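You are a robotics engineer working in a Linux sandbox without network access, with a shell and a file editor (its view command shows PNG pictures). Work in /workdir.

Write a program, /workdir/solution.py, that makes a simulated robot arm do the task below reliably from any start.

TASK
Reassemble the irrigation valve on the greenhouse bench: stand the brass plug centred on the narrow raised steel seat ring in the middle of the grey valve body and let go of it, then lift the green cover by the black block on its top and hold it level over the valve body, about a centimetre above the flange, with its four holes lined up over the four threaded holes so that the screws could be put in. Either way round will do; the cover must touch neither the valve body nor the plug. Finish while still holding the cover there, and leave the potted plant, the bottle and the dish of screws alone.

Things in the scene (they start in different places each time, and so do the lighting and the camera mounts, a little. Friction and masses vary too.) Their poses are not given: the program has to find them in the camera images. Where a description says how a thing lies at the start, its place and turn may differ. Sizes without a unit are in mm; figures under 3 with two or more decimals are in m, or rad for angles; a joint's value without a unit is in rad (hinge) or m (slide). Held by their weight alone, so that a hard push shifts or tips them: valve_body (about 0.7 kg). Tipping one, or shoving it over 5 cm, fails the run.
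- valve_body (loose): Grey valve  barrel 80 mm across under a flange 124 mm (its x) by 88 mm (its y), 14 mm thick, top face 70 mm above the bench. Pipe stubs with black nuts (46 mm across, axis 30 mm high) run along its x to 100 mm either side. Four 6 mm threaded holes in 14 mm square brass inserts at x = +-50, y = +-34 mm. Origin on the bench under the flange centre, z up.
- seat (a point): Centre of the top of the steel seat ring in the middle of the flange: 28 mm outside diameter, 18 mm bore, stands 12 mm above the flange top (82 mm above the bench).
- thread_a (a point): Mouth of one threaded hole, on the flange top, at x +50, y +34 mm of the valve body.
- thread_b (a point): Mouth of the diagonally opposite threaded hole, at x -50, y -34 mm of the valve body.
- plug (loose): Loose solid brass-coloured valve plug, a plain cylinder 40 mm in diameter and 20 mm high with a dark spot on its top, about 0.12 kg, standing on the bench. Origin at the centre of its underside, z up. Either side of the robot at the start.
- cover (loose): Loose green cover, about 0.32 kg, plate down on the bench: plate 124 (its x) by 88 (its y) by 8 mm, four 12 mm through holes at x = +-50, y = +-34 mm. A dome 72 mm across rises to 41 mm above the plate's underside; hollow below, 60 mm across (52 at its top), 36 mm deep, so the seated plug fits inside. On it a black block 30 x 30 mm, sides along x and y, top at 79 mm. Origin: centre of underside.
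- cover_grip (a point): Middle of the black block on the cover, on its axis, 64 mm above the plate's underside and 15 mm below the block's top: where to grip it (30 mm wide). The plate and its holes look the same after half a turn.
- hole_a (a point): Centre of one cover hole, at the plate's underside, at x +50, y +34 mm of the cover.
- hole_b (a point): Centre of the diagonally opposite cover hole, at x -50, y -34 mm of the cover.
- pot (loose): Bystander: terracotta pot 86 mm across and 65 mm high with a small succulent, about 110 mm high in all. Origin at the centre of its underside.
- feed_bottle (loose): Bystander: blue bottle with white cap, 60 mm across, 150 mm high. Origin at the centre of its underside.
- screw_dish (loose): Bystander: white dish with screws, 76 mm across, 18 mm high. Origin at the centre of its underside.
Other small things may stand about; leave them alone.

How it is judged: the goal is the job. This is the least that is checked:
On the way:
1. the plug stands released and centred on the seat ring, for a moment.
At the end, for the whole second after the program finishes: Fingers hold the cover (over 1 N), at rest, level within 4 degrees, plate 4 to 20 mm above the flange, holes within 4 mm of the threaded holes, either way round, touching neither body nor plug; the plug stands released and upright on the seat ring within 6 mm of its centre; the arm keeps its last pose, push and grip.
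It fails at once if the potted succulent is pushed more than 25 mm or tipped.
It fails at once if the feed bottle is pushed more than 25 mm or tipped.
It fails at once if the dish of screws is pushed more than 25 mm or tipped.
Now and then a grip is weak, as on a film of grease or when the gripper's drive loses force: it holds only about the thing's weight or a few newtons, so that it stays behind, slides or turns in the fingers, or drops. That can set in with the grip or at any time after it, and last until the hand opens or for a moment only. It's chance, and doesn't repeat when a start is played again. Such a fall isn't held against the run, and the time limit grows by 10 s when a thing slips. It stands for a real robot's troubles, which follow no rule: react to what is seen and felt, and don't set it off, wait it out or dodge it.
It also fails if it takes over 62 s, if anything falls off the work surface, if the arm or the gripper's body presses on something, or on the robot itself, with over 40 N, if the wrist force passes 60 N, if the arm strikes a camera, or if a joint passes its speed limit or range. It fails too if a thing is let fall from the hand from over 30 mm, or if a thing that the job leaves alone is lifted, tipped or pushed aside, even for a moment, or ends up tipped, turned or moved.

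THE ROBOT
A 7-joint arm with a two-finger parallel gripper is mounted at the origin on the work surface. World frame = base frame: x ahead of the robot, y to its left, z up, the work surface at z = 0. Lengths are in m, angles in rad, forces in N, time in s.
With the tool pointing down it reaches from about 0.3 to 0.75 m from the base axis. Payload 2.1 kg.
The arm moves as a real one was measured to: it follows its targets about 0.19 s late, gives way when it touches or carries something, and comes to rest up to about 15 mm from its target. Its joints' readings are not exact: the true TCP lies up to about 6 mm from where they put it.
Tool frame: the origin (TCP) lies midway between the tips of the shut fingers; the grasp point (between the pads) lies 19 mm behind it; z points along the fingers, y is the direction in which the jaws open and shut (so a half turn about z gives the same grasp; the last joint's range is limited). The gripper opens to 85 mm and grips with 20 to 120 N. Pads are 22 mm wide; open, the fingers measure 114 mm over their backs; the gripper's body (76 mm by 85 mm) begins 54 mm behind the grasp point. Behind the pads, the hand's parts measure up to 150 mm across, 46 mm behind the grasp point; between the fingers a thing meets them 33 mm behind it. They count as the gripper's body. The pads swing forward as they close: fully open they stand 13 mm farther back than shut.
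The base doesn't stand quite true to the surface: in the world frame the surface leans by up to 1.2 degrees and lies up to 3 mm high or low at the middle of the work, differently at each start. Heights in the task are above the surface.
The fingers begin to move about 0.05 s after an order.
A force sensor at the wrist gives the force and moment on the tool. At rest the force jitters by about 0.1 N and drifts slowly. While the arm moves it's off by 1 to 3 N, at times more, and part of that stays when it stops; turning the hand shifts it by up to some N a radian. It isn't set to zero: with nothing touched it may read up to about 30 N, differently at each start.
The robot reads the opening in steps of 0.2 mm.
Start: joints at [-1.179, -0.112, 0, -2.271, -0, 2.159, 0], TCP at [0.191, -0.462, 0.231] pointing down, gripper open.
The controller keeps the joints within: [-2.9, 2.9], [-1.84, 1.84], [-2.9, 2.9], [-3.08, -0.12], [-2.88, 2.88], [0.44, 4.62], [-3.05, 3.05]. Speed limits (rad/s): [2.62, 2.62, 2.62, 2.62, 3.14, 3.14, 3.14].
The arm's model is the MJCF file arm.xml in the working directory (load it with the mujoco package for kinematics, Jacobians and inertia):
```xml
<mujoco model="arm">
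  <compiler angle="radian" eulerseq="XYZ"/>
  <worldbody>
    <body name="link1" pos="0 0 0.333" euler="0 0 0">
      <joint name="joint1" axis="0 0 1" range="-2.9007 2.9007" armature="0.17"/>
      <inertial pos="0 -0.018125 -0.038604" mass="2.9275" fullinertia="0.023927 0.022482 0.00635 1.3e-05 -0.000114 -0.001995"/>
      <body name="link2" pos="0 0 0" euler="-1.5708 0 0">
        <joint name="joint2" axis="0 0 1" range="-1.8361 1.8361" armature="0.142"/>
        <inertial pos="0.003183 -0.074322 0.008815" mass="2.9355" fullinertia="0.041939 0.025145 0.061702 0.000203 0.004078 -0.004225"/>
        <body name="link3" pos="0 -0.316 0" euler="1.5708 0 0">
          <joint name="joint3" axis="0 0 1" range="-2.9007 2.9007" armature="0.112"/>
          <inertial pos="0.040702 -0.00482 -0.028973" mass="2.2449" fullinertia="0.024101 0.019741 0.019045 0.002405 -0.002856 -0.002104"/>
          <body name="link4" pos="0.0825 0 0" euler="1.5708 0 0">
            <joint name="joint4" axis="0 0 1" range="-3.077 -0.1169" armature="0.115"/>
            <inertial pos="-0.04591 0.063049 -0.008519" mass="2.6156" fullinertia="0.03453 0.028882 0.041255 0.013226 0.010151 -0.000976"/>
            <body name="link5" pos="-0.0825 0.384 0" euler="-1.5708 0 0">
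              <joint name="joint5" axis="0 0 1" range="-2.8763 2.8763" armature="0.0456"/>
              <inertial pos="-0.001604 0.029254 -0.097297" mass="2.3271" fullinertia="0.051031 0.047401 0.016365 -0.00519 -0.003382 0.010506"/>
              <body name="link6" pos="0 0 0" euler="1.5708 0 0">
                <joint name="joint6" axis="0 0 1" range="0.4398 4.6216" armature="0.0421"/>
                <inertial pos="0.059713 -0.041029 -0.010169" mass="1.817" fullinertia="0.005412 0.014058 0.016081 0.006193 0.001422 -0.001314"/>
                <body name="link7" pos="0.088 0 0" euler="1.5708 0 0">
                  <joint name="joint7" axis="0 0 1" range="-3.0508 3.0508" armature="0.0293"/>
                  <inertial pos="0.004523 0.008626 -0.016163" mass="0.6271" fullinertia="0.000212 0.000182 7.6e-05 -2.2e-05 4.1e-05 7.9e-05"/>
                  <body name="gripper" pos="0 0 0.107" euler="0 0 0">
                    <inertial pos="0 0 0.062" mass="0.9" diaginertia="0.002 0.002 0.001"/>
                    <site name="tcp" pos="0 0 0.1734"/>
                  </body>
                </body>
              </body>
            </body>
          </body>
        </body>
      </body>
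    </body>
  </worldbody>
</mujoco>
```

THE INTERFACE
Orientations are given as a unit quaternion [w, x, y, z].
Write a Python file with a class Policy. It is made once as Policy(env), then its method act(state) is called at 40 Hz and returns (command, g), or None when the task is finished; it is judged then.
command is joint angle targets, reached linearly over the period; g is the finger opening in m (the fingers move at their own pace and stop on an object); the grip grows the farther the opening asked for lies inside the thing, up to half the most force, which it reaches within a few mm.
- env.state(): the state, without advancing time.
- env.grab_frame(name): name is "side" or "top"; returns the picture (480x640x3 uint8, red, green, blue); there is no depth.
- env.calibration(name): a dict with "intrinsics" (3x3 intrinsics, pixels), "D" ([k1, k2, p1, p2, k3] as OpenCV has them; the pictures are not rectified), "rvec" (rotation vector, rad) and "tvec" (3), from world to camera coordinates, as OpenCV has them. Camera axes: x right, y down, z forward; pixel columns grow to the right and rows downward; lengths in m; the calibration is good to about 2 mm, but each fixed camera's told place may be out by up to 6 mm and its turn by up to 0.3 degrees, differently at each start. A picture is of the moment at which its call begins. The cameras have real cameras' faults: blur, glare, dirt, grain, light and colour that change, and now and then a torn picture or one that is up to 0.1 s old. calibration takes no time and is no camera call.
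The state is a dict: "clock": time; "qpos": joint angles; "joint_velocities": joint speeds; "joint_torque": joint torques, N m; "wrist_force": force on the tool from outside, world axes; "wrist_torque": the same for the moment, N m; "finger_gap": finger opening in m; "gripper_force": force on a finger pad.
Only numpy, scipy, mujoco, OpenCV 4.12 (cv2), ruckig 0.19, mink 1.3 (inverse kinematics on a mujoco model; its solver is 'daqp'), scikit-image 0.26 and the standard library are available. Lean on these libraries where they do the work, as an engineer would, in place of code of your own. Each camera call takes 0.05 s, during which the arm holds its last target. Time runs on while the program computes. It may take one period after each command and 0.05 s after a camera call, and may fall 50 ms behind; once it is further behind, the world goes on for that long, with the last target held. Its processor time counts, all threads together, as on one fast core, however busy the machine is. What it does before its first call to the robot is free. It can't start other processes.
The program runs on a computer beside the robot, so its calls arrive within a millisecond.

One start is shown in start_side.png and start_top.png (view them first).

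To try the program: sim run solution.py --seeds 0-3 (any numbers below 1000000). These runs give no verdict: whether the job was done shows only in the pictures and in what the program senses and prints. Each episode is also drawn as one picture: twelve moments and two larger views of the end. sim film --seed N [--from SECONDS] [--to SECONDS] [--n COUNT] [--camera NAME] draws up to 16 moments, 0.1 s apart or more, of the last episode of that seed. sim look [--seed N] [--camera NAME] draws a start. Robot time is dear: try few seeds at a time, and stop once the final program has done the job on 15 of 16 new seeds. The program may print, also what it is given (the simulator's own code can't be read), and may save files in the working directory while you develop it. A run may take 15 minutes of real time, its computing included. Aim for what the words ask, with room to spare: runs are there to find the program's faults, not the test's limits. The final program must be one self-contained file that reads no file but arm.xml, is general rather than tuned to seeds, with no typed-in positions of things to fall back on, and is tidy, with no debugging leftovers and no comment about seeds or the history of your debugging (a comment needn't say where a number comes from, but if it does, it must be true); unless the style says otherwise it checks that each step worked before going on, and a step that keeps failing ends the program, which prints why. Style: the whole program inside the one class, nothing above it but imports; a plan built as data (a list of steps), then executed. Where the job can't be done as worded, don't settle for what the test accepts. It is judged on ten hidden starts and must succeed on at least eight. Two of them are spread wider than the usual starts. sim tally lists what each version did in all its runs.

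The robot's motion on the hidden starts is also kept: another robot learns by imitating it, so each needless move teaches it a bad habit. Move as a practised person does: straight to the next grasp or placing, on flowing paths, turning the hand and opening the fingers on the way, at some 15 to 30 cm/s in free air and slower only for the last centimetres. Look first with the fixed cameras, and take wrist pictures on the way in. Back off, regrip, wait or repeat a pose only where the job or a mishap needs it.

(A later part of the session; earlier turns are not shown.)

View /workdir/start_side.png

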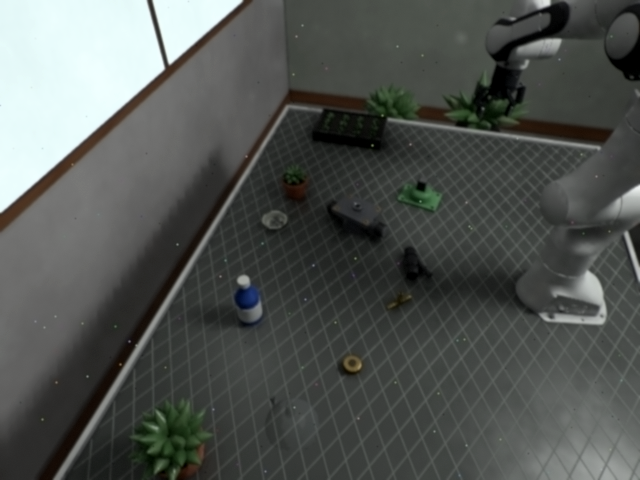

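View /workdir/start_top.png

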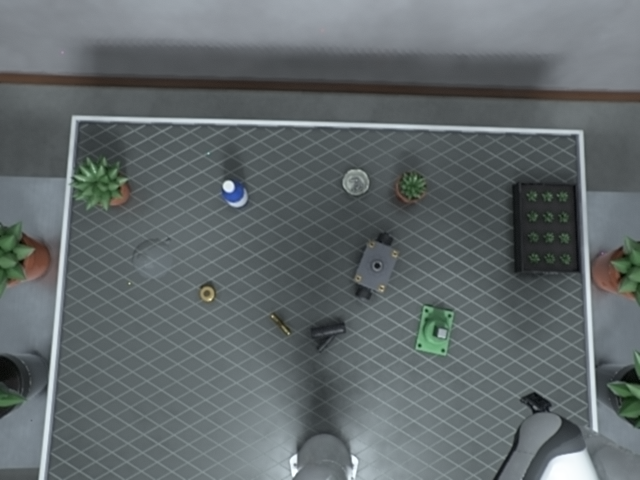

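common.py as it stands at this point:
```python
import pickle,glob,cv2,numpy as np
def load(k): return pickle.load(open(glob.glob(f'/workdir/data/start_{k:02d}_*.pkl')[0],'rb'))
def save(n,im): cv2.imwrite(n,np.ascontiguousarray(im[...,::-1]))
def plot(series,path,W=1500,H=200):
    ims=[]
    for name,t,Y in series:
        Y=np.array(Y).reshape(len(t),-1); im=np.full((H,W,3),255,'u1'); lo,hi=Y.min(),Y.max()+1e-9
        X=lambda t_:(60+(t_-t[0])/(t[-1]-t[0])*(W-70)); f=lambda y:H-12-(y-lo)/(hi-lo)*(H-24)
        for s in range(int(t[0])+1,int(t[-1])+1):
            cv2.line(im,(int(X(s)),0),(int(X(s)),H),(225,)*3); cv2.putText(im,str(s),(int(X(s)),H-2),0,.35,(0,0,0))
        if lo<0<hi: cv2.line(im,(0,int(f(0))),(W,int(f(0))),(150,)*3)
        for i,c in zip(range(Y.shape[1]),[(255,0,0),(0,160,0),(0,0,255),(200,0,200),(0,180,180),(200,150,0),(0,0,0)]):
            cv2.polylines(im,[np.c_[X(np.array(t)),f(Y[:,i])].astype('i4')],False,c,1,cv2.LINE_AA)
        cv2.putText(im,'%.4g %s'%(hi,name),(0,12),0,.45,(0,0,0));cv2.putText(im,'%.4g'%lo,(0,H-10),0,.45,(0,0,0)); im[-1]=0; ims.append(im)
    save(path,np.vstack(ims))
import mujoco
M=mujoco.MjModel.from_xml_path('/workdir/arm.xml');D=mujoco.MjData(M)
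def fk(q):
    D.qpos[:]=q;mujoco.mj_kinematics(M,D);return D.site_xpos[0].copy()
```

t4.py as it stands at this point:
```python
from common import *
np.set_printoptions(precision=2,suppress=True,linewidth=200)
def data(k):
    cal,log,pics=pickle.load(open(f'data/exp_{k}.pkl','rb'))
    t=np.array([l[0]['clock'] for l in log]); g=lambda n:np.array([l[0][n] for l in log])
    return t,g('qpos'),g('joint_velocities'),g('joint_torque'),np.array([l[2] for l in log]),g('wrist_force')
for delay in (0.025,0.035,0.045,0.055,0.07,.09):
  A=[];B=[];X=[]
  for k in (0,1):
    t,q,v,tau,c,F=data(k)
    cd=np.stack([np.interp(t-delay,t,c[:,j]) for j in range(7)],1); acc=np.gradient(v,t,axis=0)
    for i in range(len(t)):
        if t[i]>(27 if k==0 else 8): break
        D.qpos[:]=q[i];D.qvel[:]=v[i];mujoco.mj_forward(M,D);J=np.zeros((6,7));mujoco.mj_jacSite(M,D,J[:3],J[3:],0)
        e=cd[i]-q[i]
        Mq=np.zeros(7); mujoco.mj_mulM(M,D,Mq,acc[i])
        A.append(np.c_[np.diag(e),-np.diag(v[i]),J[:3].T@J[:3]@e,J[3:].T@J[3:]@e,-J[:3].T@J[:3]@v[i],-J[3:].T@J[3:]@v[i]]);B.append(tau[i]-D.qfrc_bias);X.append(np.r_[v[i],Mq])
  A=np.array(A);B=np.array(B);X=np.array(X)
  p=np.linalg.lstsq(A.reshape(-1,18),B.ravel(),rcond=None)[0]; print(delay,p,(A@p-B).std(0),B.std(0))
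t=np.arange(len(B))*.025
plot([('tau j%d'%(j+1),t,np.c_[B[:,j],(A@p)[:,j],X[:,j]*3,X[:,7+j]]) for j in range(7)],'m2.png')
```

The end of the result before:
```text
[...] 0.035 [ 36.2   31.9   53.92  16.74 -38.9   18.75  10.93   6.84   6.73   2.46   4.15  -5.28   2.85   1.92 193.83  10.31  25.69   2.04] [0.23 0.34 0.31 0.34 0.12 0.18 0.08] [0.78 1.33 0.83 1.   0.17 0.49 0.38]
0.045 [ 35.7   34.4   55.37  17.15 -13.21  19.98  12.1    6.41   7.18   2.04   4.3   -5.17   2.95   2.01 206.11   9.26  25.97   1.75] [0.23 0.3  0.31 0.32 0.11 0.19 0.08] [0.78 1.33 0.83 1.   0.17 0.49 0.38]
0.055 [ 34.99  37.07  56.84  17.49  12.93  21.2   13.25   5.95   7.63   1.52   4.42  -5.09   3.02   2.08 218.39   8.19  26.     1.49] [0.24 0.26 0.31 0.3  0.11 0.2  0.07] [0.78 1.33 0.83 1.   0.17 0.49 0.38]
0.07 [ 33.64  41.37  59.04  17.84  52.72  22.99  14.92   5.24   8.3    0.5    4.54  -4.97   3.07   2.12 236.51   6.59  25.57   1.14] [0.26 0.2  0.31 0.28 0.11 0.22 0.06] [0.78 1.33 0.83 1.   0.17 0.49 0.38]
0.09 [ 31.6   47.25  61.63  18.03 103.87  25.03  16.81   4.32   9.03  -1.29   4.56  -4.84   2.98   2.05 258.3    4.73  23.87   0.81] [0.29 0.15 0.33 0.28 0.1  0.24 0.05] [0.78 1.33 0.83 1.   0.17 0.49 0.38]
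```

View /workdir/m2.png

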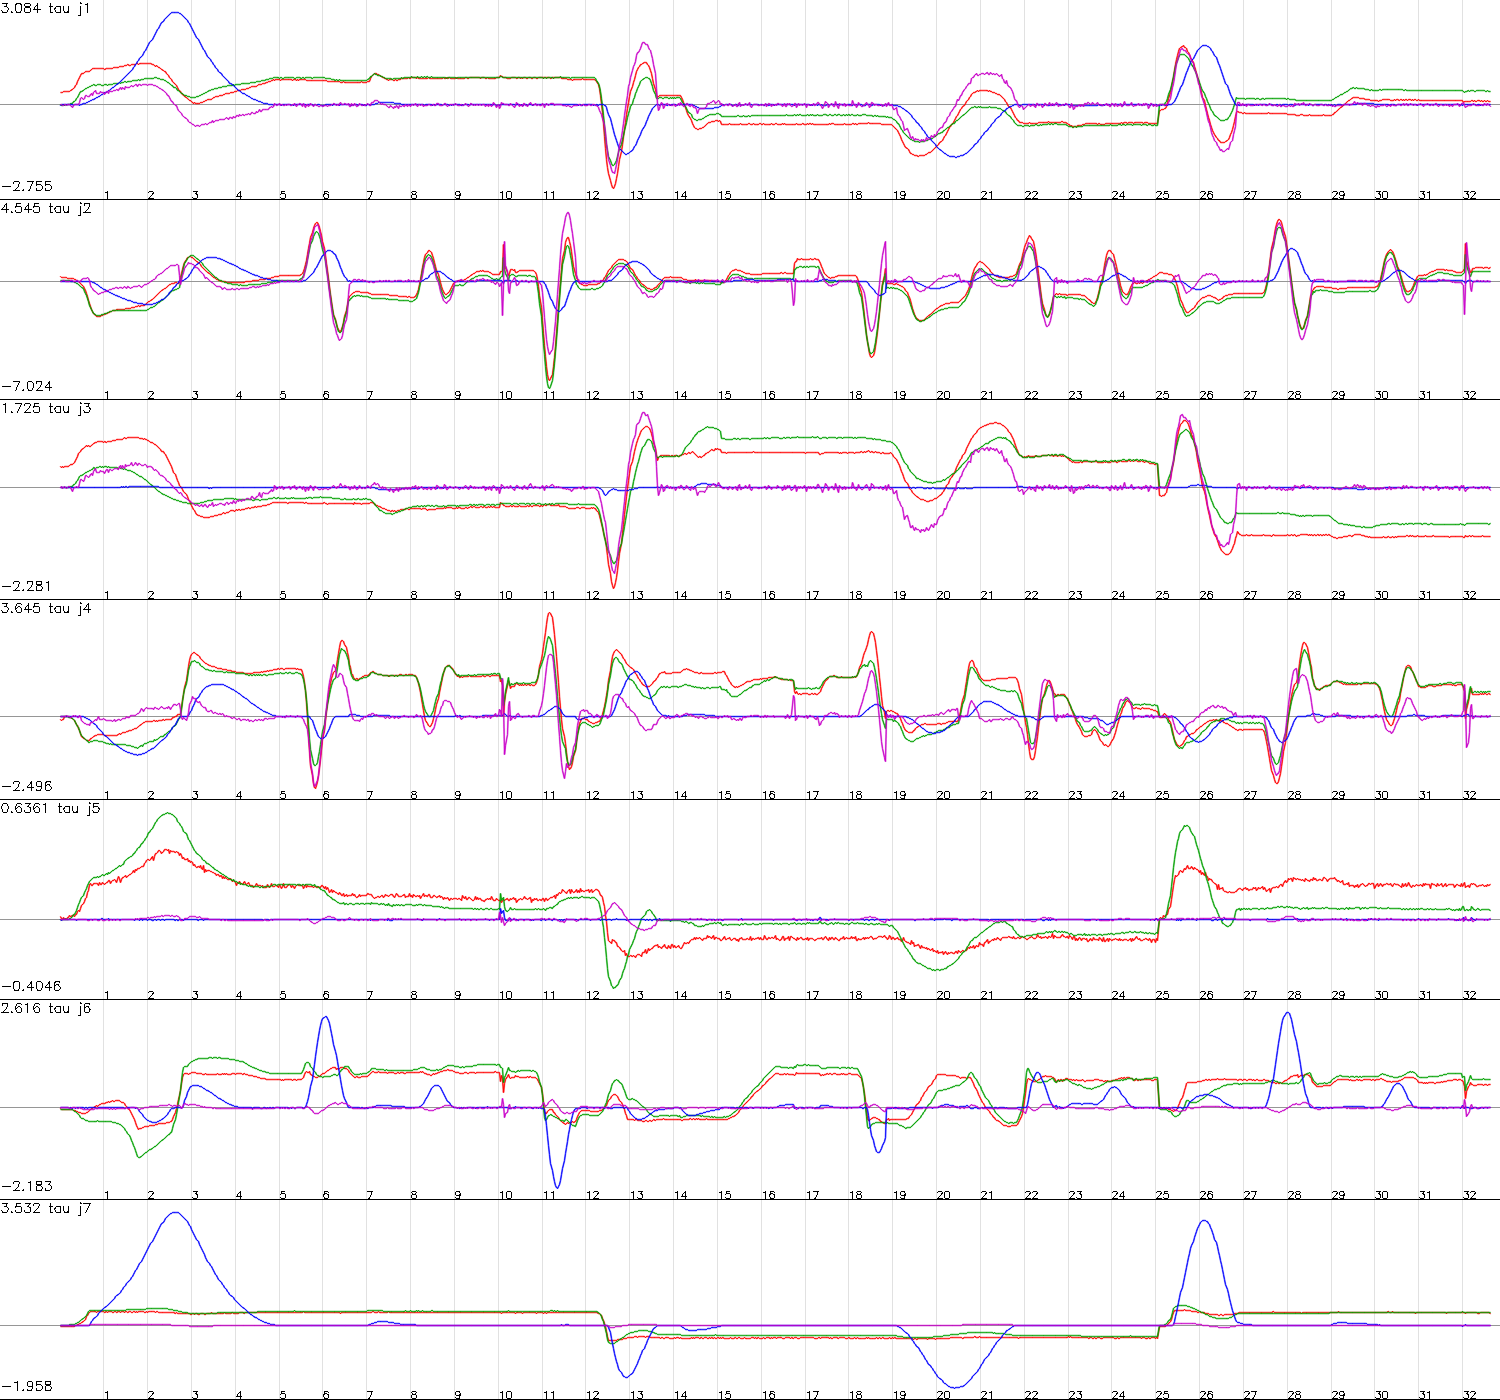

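```bash
cd /workdir; python - <<'E'
s=open('t4.py').read()
s=s.replace("mujoco.mj_jacSite(M,D,J[:3],J[3:],0)","mujoco.mj_jacBody(M,D,J[:3],J[3:],8)").replace("-J[3:].T@J[3:]@v[i]]","-J[3:].T@J[3:]@v[i],np.eye(7)*k,np.eye(7)*(1-k)]").replace("-1,18","-1,32").replace("(0.025,0.035,0.045,0.055,0.07,.09)","(0.025,0.045,0.06,.075,.09)")
s=s[:s.index("t=np.arange(len(B))")]+'''
fr=B-X[:,7:]-p[25:]
for j in range(7):
    m=abs(X[:1000,j])>.02
    if m.sum()>5: print(j,np.linalg.lstsq(np.c_[np.sign(X[:1000,j]),X[:1000,j],np.ones(1000)][m],fr[:1000,j][m],rcond=None)[0])
'''
open('t4.py','w').write(s)
E
python t4.py
```

```text
0.025 [ 36.3   21.09  50.75  21.71  40.97  16.63   7.92   7.31   5.47   8.13   5.09  -2.48   2.15   1.54 218.08  14.65  29.71   2.75  -0.3    0.1   -0.33   0.28  -0.     0.14  -0.01   0.07   0.14   0.06
   0.36   0.     0.13  -0.04] [0.19 0.35 0.21 0.29 0.02 0.15 0.08] [0.78 1.33 0.83 1.   0.17 0.49 0.38]
0.045 [ 35.71  22.87  53.14  23.37 133.62  19.22   8.93   6.47   5.94   7.44   5.55  -2.32   2.37   1.54 260.85  14.5   32.75   2.57  -0.31   0.14  -0.32   0.24   0.01   0.1   -0.02   0.05   0.18   0.03
   0.32   0.01   0.1   -0.04] [0.17 0.27 0.21 0.23 0.02 0.11 0.06] [0.78 1.33 0.83 1.   0.17 0.49 0.38]
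0.06 [ 34.65  24.41  55.12  24.42 218.9   21.19   9.55   5.74   6.34   6.46   5.82  -2.2    2.48   1.5  297.44  14.37  34.68   2.46  -0.31   0.17  -0.31   0.21   0.02   0.08  -0.03   0.02   0.21   0.
   0.28   0.01   0.08  -0.04] [0.17 0.21 0.21 0.17 0.01 0.08 0.04] [0.78 1.33 0.83 1.   0.17 0.49 0.38]
0.075 [ 33.16  26.17  57.12  25.25 308.97  23.07  10.01   4.96   6.79   4.85   6.03  -2.07   2.5    1.4  337.89  14.3   36.14   2.39  -0.3    0.21  -0.3    0.18   0.03   0.06  -0.03  -0.     0.25  -0.03
   0.23   0.02   0.06  -0.04] [0.18 0.14 0.22 0.12 0.01 0.05 0.03] [0.78 1.33 0.83 1.   0.17 0.49 0.38]
0.09 [ 31.46  28.11  58.91  25.71 382.26  24.56  10.17   4.18   7.23   2.9    6.09  -1.92   2.4    1.24 378.21  14.41  36.4    2.36  -0.29   0.26  -0.29   0.14   0.04   0.04  -0.02  -0.03   0.29  -0.05
   0.19   0.03   0.04  -0.04] [0.2  0.09 0.23 0.09 0.02 0.03 0.02] [0.78 1.33 0.83 1.   0.17 0.49 0.38]
0 [ 0.73 -0.21  0.16]
1 [ 1.08 -0.27 -0.83]
2 [0.53 1.76 0.29]
3 [0.93 0.16 0.37]
5 [0.6  0.06 0.22]
6 [ 0.4  -0.02  0.04]
```

```bash
cd /workdir; cat > sur.py <<'E'
from common import *
from scipy.optimize import least_squares
np.set_printoptions(precision=3,suppress=True,linewidth=200)
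class Sur:
    def __init__(s,q,p):
        s.m=mujoco.MjModel.from_xml_path('arm.xml'); s.m.opt.timestep=.0025; s.m.opt.gravity[:]=0; s.m.dof_frictionloss[:]=p[:7]; s.m.dof_solimp[:,:2]=.999;s.m.dof_solref[:,0]=.005; s.m.opt.integrator=3
        s.d=mujoco.MjData(s.m); s.d.qpos[:]=q; s.p=p; s.ts=[-1,0]; s.cs=[q.copy(),q.copy()]; s.f=q.copy(); s.J=np.zeros((6,7)); s.load=0; mujoco.mj_forward(s.m,s.d); s.k=0
    def step(s,c,T=.025):
        d=s.d;p=s.p; s.ts.append(d.time+.025); s.cs.append(np.array(c))
        if T>.026: s.ts.append(d.time+T); s.cs.append(np.array(c))
        mujoco.mj_jacBody(s.m,d,s.J[:3],s.J[3:],8);J=s.J
        Kp=np.diag([40,30,50,25,35,25,10.])+J.T@np.diag([p[9]*100]*3+[15]*3)@J; Kd=p[10]*np.diag([4,6,5,5,3,2,1.])+p[11]*J.T@np.diag([37]*3+[2]*3)@J
        for i in range(round(T/.0025)):
            t=d.time-p[7]
            while s.ts[s.k+1]<t: s.k+=1
            a=(t-s.ts[s.k])/(s.ts[s.k+1]-s.ts[s.k]); u=s.cs[s.k]*(1-a)+s.cs[s.k+1]*a
            s.f+=(u-s.f)*(1-np.exp(-.0025/p[8]))
            d.qfrc_applied[:]=Kp@(s.f-d.qpos)-Kd@d.qvel-J[2]*s.load+p[12:19]; mujoco.mj_step(s.m,d)
        return d.qpos.copy()
if __name__=='__main__':
    cal,log,pics=pickle.load(open(f'data/exp_0.pkl','rb')); log=log[:950]
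    t=np.array([l[0]['clock'] for l in log]); q=np.array([l[0]['qpos'] for l in log]); c=np.array([l[2] for l in log])
    def res(p):
        s=Sur(q[0],p); return np.array([s.step(c[i],t[i+1]-t[i]) for i in range(len(t)-1)])-q[1:]
    p=np.array([.7,1,.6,.95,.6,.6,.4,.05,.04,4,1,1]+[0.01]*7)
    r=least_squares(lambda p:res(p).ravel()*100,p,diff_step=None,jac=lambda p:(lambda r0:np.stack([(res(p+e*h).ravel()*100-r0)/h for e,h in zip(np.eye(19),[.03]*7+[.003,.003,.1,.03,.03]+[.03]*7)],1))(res(p).ravel()*100),max_nfev=12,bounds=([0]*7+[0,.002,1,.1,.1]+[-2]*7,10))
    print(r.x,res(r.x).std(0)); np.save('sur.npy',r.x)
E
time python sur.py
```

```text
[ 0.912  1.26   0.528  0.797  1.581  0.627  0.401  0.04   0.034  4.033  1.196  0.928 -0.134  0.845 -0.138 -0.412 -0.1   -0.24  -0.048] [0.001 0.002 0.001 0.001 0.    0.002 0.001]

real	0m14.114s
user	0m15.882s
sys	0m0.072s
```

```bash
cd /workdir; cat > t5.py <<'E'
from sur import *
import itertools
P0=np.load('sur.npy'); P0[4]=.7
def pose(q):
    D.qpos[:]=q;mujoco.mj_kinematics(M,D);mujoco.mj_comPos(M,D);J=np.zeros((6,7));mujoco.mj_jacSite(M,D,J[:3],J[3:],0);return D.site_xpos[0].copy(),D.site_xmat[0].reshape(3,3).copy(),J
def ik(q,p):
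    R0=cv2.Rodrigues(np.array([0.01,0.01,0.]))[0]@cv2.Rodrigues(np.array([0,0,p[3]]))[0]@np.diag([1,-1,-1.])
    for i in range(3):
        x,R,J=pose(q); J[:,2]=0; q=q+np.linalg.pinv(J)@np.r_[p[:3]-x,cv2.Rodrigues(R0@R.T)[0].ravel()]
    return q
q=np.array([-1.179, -0.112, 0, -2.271, -0, 2.159, 0]); p=np.array([.191,-.462,.231,-1.179]); Q=[]; marks=[]
for g,T,w in [([.45,.25,.06,-1.5],3.5,0),([.45,.25,.004,-1.5],.8,.8),([.45,.25,.1,-1.5],.6,0),([.55,0,.1,-1.5],1.5,.6),([.553,.003,.085,-1.5],.7,.8),([.45,-.3,.13,-.5],2,0),([.45,-.3,.05,-.5],.8,.8),([.55,0,.17,-1.2],2,.6),([.548,.002,.13,-1.21],.8,.6),([.5495,.001,.13,-1.2],.4,.8)]:
    a=p.copy()
    for t in np.linspace(0,1,int(T*40))[1:]:
        p=a+(g-a)*(10*t**3-15*t**4+6*t**5); q=ik(q,p);Q.append(q)
    if w: marks.append(len(Q))
    Q+=[q]*int(w*40)
Q=np.array(Q); FC=np.array([.8,1.1,.55,.85,.6,.6,.4])
def run(p,kp,ki,kf,eps,kk,e0,lag=4):
    s=Sur(Q[0],p); q=Q[0]; I=np.zeros(7); out=[]
    for k in range(len(Q)):
        h=lambda n:Q[max(k-n,0)]
        v=(h(0)-h(1))*40; a=(h(0)-2*h(1)+h(2))*1600
        D.qpos[:]=h(0);mujoco.mj_forward(M,D);J=np.zeros((6,7));mujoco.mj_jacBody(M,D,J[:3],J[3:],8);Ma=np.zeros(7);mujoco.mj_mulM(M,D,Ma,a)
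        Kp=np.diag([40,30,50,25,35,25,10.])+J.T@np.diag([400]*3+[15]*3)@J; Kd=1.15*np.diag([4,6,5,5,3,2,1.])+J.T@np.diag([35]*3+[2]*3)@J
        e=h(lag)-q; I+=ki*.025*e
        c=h(0)+kp*e+I+np.linalg.solve(Kp,Ma+Kd@(v+a*.0125)+FC*np.clip(kf*np.tanh(v/eps)+kk*np.tanh(e/e0),-1.2,1.2))
        q=s.step(c); x,R,_=pose(q); x0,R0,_=pose(h(lag-1)); out.append(np.r_[x-x0,cv2.Rodrigues(R@R0.T)[0].ravel()*.06])
    return np.array(out)*1e3
rng=np.random.default_rng(0); Ps=[]
for i in range(4):
    p=P0.copy(); p[:7]*=rng.uniform(.65,1.35,7); p[12:]=P0[12:]*rng.uniform(-.3,1.3,7); p[7]+=rng.uniform(-.01,.01); Ps.append(p)
res=[]
for cfg in itertools.product([0.5,1.,1.6],[1.5,3,5],[.8],[.01],[0,.4,.7],[.002]):
    o=np.array([run(p,*cfg) for p in Ps]); n=np.linalg.norm(o,axis=2)
    f=lambda d:n[:,np.array(marks)+d]
    res.append((f(10).mean(),cfg)); print(cfg,'track %.2f max %.1f'%(n.mean(),n.max()),np.array([[f(d).mean(),f(d).max()] for d in(4,10,20)]).ravel())
o=run(Ps[0],*min(res)[1]);o2=run(Ps[1],*min(res)[1]); t=np.arange(len(o))/40
plot([('pos',t,o[:,:3]),('rot',t,o[:,3:]),('pos',t,o2[:,:3]),('rot',t,o2[:,3:])],'m2.png');print(np.array(marks)/40)
E
python t5.py
```

View /workdir/m2.png

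```text
(0.5, 1.5, 0.8, 0.01, 0, 0.002) track 1.74 max 5.0 [1.324 2.87  1.285 2.644 1.227 2.366]
(0.5, 1.5, 0.8, 0.01, 0.4, 0.002) track 1.68 max 6.1 [1.722 3.399 1.566 2.802 1.296 2.276]
(0.5, 1.5, 0.8, 0.01, 0.7, 0.002) track 1.74 max 5.3 [1.583 3.237 1.146 2.115 1.034 1.617]
(0.5, 3, 0.8, 0.01, 0, 0.002) track 1.60 max 5.3 [1.327 2.458 1.237 2.458 1.079 2.141]
(0.5, 3, 0.8, 0.01, 0.4, 0.002) track 1.68 max 6.2 [1.772 3.116 1.497 2.365 0.959 1.413]
(0.5, 3, 0.8, 0.01, 0.7, 0.002) track 1.80 max 5.2 [1.715 3.972 1.189 2.701 0.867 1.732]
(0.5, 5, 0.8, 0.01, 0, 0.002) track 1.77 max 6.6 [1.618 3.704 1.439 4.201 1.206 2.216]
(0.5, 5, 0.8, 0.01, 0.4, 0.002) track 1.83 max 7.1 [1.8   3.317 1.368 2.403 0.942 1.924]
(0.5, 5, 0.8, 0.01, 0.7, 0.002) track 2.24 max 7.4 [2.211 4.27  1.65  4.582 1.079 2.104]
(1.0, 1.5, 0.8, 0.01, 0, 0.002) track 1.62 max 5.6 [1.574 2.835 1.461 2.667 1.292 2.298]
(1.0, 1.5, 0.8, 0.01, 0.4, 0.002) track 1.87 max 6.0 [1.832 3.773 1.227 2.04  1.093 1.927]
(1.0, 1.5, 0.8, 0.01, 0.7, 0.002) track 2.20 max 7.5 [2.161 4.559 1.193 2.754 0.949 2.72 ]
(1.0, 3, 0.8, 0.01, 0, 0.002) track 1.56 max 5.7 [1.613 3.136 1.313 2.441 1.059 2.018]
(1.0, 3, 0.8, 0.01, 0.4, 0.002) track 2.00 max 7.4 [1.925 3.671 1.292 3.111 0.931 1.687]
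(1.0, 3, 0.8, 0.01, 0.7, 0.002) track 2.54 max 10.0 [2.359 5.953 1.645 4.18  1.191 3.111]
(1.0, 5, 0.8, 0.01, 0, 0.002) track 1.71 max 6.7 [1.857 4.145 1.391 2.359 1.035 1.7  ]
(1.0, 5, 0.8, 0.01, 0.4, 0.002) track 2.73 max 11.5 [2.256 5.374 2.315 6.628 1.392 5.055]
(1.0, 5, 0.8, 0.01, 0.7, 0.002) track 17.82 max 441.7 [ 32.467 372.114  21.464 291.082  33.916 340.622]
(1.6, 1.5, 0.8, 0.01, 0, 0.002) track 2.18 max 11.6 [ 2.139  8.874  2.42  11.053  2.287 10.964]
(1.6, 1.5, 0.8, 0.01, 0.4, 0.002) track 255.67 max 1533.4 [ 260.08   750.716  346.298 1032.752  364.867 1369.303]
(1.6, 1.5, 0.8, 0.01, 0.7, 0.002) track 305.44 max 1566.0 [ 355.634  932.929  425.868 1246.804  426.768 1536.477]
(1.6, 3, 0.8, 0.01, 0, 0.002) track 14.53 max 963.3 [ 24.229 304.132  26.309 616.317  34.768 801.484]
(1.6, 3, 0.8, 0.01, 0.4, 0.002) track 376.30 max 1560.8 [ 446.135 1390.573  471.955  989.276  517.591 1234.614]
(1.6, 3, 0.8, 0.01, 0.7, 0.002) track 401.34 max 1569.7 [ 539.692 1308.797  478.622 1452.6    515.232 1507.632]
(1.6, 5, 0.8, 0.01, 0, 0.002) track 329.07 max 1558.8 [ 524.55  1157.493  336.585  965.701  380.098 1222.84 ]
(1.6, 5, 0.8, 0.01, 0.4, 0.002) track 485.60 max 1591.1 [ 578.984 1132.183  566.997  947.458  695.125 1447.172]
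(1.6, 5, 0.8, 0.01, 0.7, 0.002) track 499.08 max 1582.3 [ 597.234 1452.467  646.79  1084.969  682.05  1208.646]
[ 4.25   7.1    8.375 11.925 14.7   16.075 17.05 ]
```

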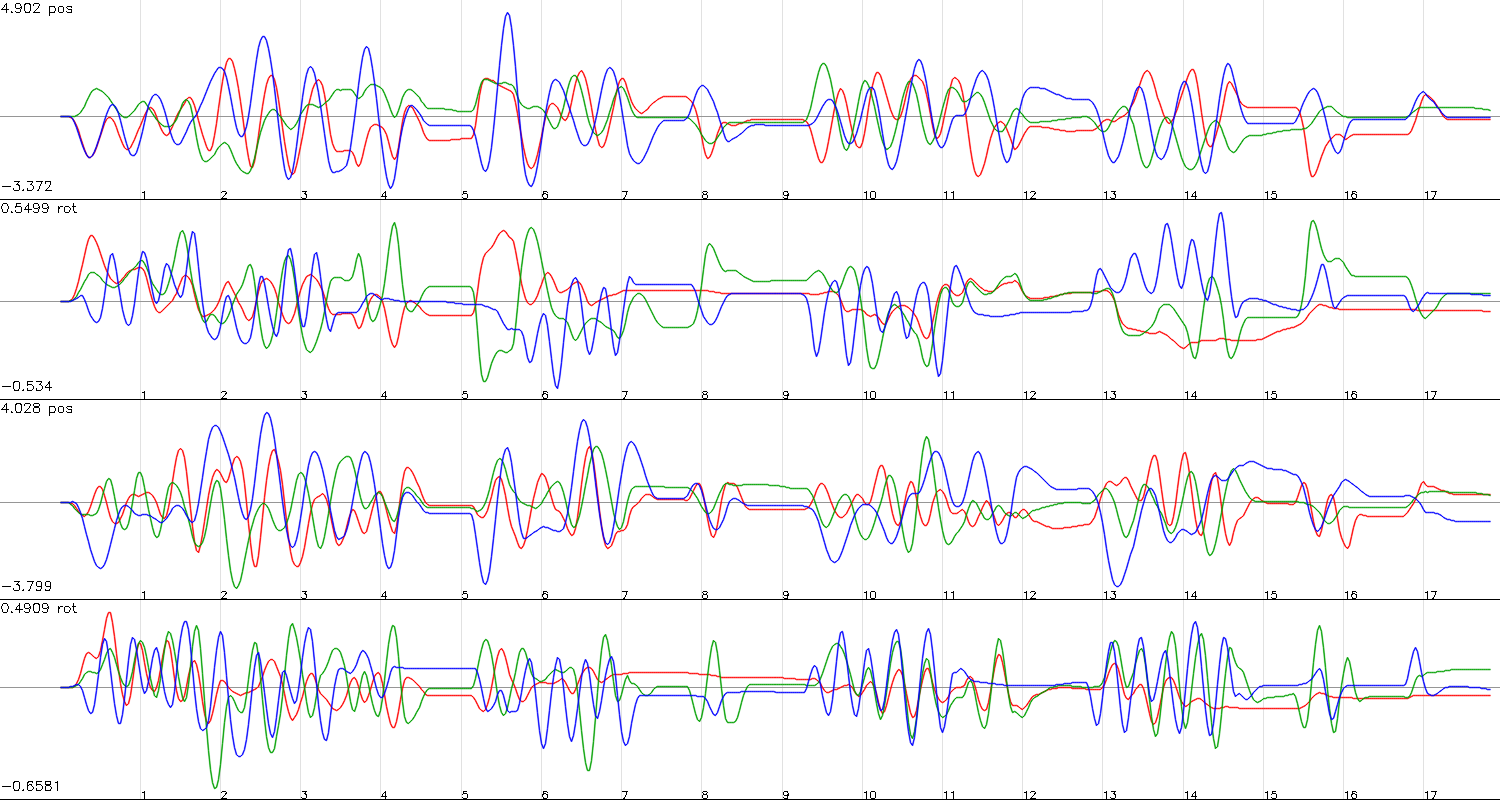

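```bash
cd /workdir; python - <<'E'
s=open('t5.py').read()
s=s.replace("def run(p,kp,ki,kf,eps,kk,e0,lag=4):","def run(p,kp,ki,kf,x0_,kk,task,lag=4):\n    S=np.zeros(7)")
s=s.replace("e=h(lag)-q; I+=ki*.025*e","""e=h(lag)-q
        if task:
            Jt=pose(h(0))[2]; Jt[3:]*=.1; u=[0,1,3,5,6]; e2=e.copy(); e2[u]=np.linalg.lstsq(Jt[:,u],Jt@e,rcond=None)[0]; e2[2]=0; e=e2
        I+=ki*.025*e; S=np.clip(S+.025*(v/x0_+kk*e),-1,1)""")
s=s.replace("FC*np.clip(kf*np.tanh(v/eps)+kk*np.tanh(e/e0),-1.2,1.2)","kf*FC*S")
s=s.replace("[0.5,1.,1.6],[1.5,3,5],[.8],[.01],[0,.4,.7],[.002]","[0.3,.7],[2,3.5],[.7,1.],[.001],[1000,3000,8000],[0,1]")
open('t5.py','w').write(s)
E
python t5.py
```

View /workdir/m2.png

```text
(0.3, 2, 0.7, 0.001, 1000, 0) track 1.64 max 5.8 [1.269 2.505 0.99  1.806 0.696 1.768]
(0.3, 2, 0.7, 0.001, 1000, 1) track 1.65 max 5.9 [1.296 2.435 1.006 1.797 0.758 1.796]
(0.3, 2, 0.7, 0.001, 3000, 0) track 1.65 max 5.5 [1.265 2.452 0.998 1.797 0.754 1.739]
(0.3, 2, 0.7, 0.001, 3000, 1) track 1.66 max 5.5 [1.283 2.428 1.016 1.794 0.811 1.749]
(0.3, 2, 0.7, 0.001, 8000, 0) track 1.68 max 5.6 [1.272 2.453 1.03  1.994 0.749 1.661]
(0.3, 2, 0.7, 0.001, 8000, 1) track 1.67 max 5.5 [1.29  2.445 1.035 1.802 0.782 1.66 ]
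(0.3, 2, 1.0, 0.001, 1000, 0) track 1.49 max 5.8 [1.237 2.584 1.001 2.318 0.746 1.902]
(0.3, 2, 1.0, 0.001, 1000, 1) track 1.48 max 5.7 [1.162 2.727 1.012 2.441 0.78  2.013]
(0.3, 2, 1.0, 0.001, 3000, 0) track 1.49 max 5.8 [1.103 2.167 0.972 2.917 0.799 2.487]
(0.3, 2, 1.0, 0.001, 3000, 1) track 1.49 max 5.5 [1.119 2.163 1.031 2.928 0.84  2.257]
(0.3, 2, 1.0, 0.001, 8000, 0) track 1.51 max 5.8 [1.201 2.229 0.894 1.968 0.8   2.184]
(0.3, 2, 1.0, 0.001, 8000, 1) track 1.49 max 5.7 [1.166 2.161 0.872 1.968 0.748 2.222]
(0.3, 3.5, 0.7, 0.001, 1000, 0) track 1.54 max 6.3 [1.272 2.334 0.944 2.071 0.772 2.025]
(0.3, 3.5, 0.7, 0.001, 1000, 1) track 1.54 max 6.3 [1.258 2.359 0.979 2.088 0.811 2.029]
(0.3, 3.5, 0.7, 0.001, 3000, 0) track 1.53 max 6.2 [1.274 2.296 0.905 2.037 0.779 2.002]
(0.3, 3.5, 0.7, 0.001, 3000, 1) track 1.52 max 6.2 [1.256 2.358 0.964 2.048 0.806 2.005]
(0.3, 3.5, 0.7, 0.001, 8000, 0) track 1.56 max 6.2 [1.346 2.292 1.009 1.993 0.717 1.968]
(0.3, 3.5, 0.7, 0.001, 8000, 1) track 1.55 max 6.1 [1.371 2.37  1.061 1.983 0.75  1.938]
(0.3, 3.5, 1.0, 0.001, 1000, 0) track 1.55 max 6.3 [1.224 3.162 1.017 2.931 0.966 3.185]
(0.3, 3.5, 1.0, 0.001, 1000, 1) track 1.53 max 6.6 [1.239 3.261 1.067 3.15  0.975 3.437]
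(0.3, 3.5, 1.0, 0.001, 3000, 0) track 1.62 max 5.8 [1.395 3.845 1.276 4.175 1.214 2.686]
(0.3, 3.5, 1.0, 0.001, 3000, 1) track 1.53 max 5.7 [1.318 3.827 1.124 4.194 1.023 2.685]
(0.3, 3.5, 1.0, 0.001, 8000, 0) track 1.64 max 6.7 [1.36  2.926 1.075 1.981 1.172 1.884]
(0.3, 3.5, 1.0, 0.001, 8000, 1) track 1.57 max 6.7 [1.28  2.951 1.055 1.988 0.956 1.783]
(0.7, 2, 0.7, 0.001, 1000, 0) track 1.42 max 5.7 [1.227 2.226 0.818 1.565 0.63  1.595]
(0.7, 2, 0.7, 0.001, 1000, 1) track 1.43 max 5.7 [1.199 2.19  0.858 1.593 0.689 1.629]
(0.7, 2, 0.7, 0.001, 3000, 0) track 1.42 max 5.5 [1.23  2.237 0.827 1.637 0.622 1.664]
(0.7, 2, 0.7, 0.001, 3000, 1) track 1.42 max 5.5 [1.199 2.201 0.862 1.661 0.683 1.695]
(0.7, 2, 0.7, 0.001, 8000, 0) track 1.44 max 6.1 [1.218 2.235 0.845 1.597 0.617 1.627]
(0.7, 2, 0.7, 0.001, 8000, 1) track 1.44 max 6.0 [1.219 2.199 0.891 1.672 0.664 1.642]
(0.7, 2, 1.0, 0.001, 1000, 0) track 1.32 max 5.7 [1.251 2.274 0.833 1.975 0.744 1.829]
(0.7, 2, 1.0, 0.001, 1000, 1) track 1.31 max 5.7 [1.237 2.324 0.857 2.151 0.737 1.994]
(0.7, 2, 1.0, 0.001, 3000, 0) track 1.37 max 5.5 [1.282 2.986 0.865 2.652 1.    2.538]
(0.7, 2, 1.0, 0.001, 3000, 1) track 1.35 max 5.5 [1.234 2.984 0.837 2.664 0.94  2.45 ]
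(0.7, 2, 1.0, 0.001, 8000, 0) track 1.48 max 6.7 [1.453 3.06  1.092 2.267 1.063 2.253]
(0.7, 2, 1.0, 0.001, 8000, 1) track 1.40 max 6.4 [1.351 3.133 0.934 1.723 0.988 2.301]
(0.7, 3.5, 0.7, 0.001, 1000, 0) track 1.33 max 5.6 [1.11  2.525 0.705 2.123 0.595 1.614]
(0.7, 3.5, 0.7, 0.001, 1000, 1) track 1.33 max 5.6 [1.112 2.531 0.759 2.14  0.629 1.647]
(0.7, 3.5, 0.7, 0.001, 3000, 0) track 1.31 max 5.3 [1.072 2.511 0.688 2.168 0.606 1.489]
(0.7, 3.5, 0.7, 0.001, 3000, 1) track 1.31 max 5.3 [1.095 2.515 0.719 2.165 0.628 1.468]
(0.7, 3.5, 0.7, 0.001, 8000, 0) track 1.34 max 4.9 [1.152 2.508 0.701 2.226 0.558 1.57 ]
(0.7, 3.5, 0.7, 0.001, 8000, 1) track 1.33 max 4.9 [1.147 2.515 0.749 2.231 0.585 1.324]
(0.7, 3.5, 1.0, 0.001, 1000, 0) track 1.44 max 6.3 [1.444 2.736 0.973 3.165 0.98  2.767]
(0.7, 3.5, 1.0, 0.001, 1000, 1) track 1.42 max 6.4 [1.435 2.893 1.028 3.23  1.016 2.768]
(0.7, 3.5, 1.0, 0.001, 3000, 0) track 1.58 max 5.7 [1.646 3.856 1.217 3.603 1.43  3.816]
(0.7, 3.5, 1.0, 0.001, 3000, 1) track 1.50 max 5.7 [1.563 3.906 1.098 3.475 1.326 3.782]
(0.7, 3.5, 1.0, 0.001, 8000, 0) track 1.65 max 8.1 [1.712 3.413 1.174 3.083 1.396 3.22 ]
(0.7, 3.5, 1.0, 0.001, 8000, 1) track 1.52 max 8.0 [1.521 3.306 1.096 3.065 1.176 2.818]
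[ 4.25   7.1    8.375 11.925 14.7   16.075 17.05 ]
```

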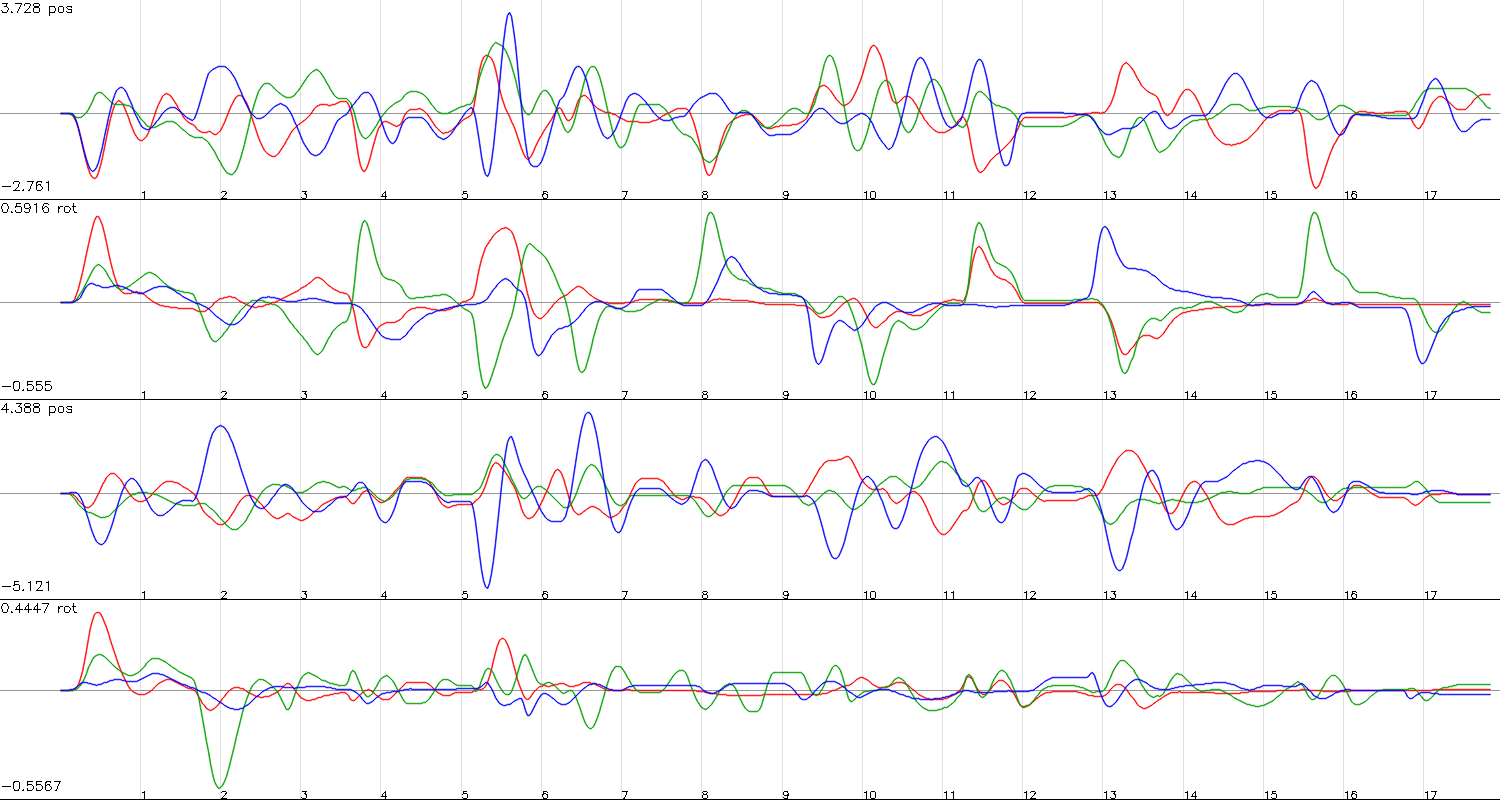

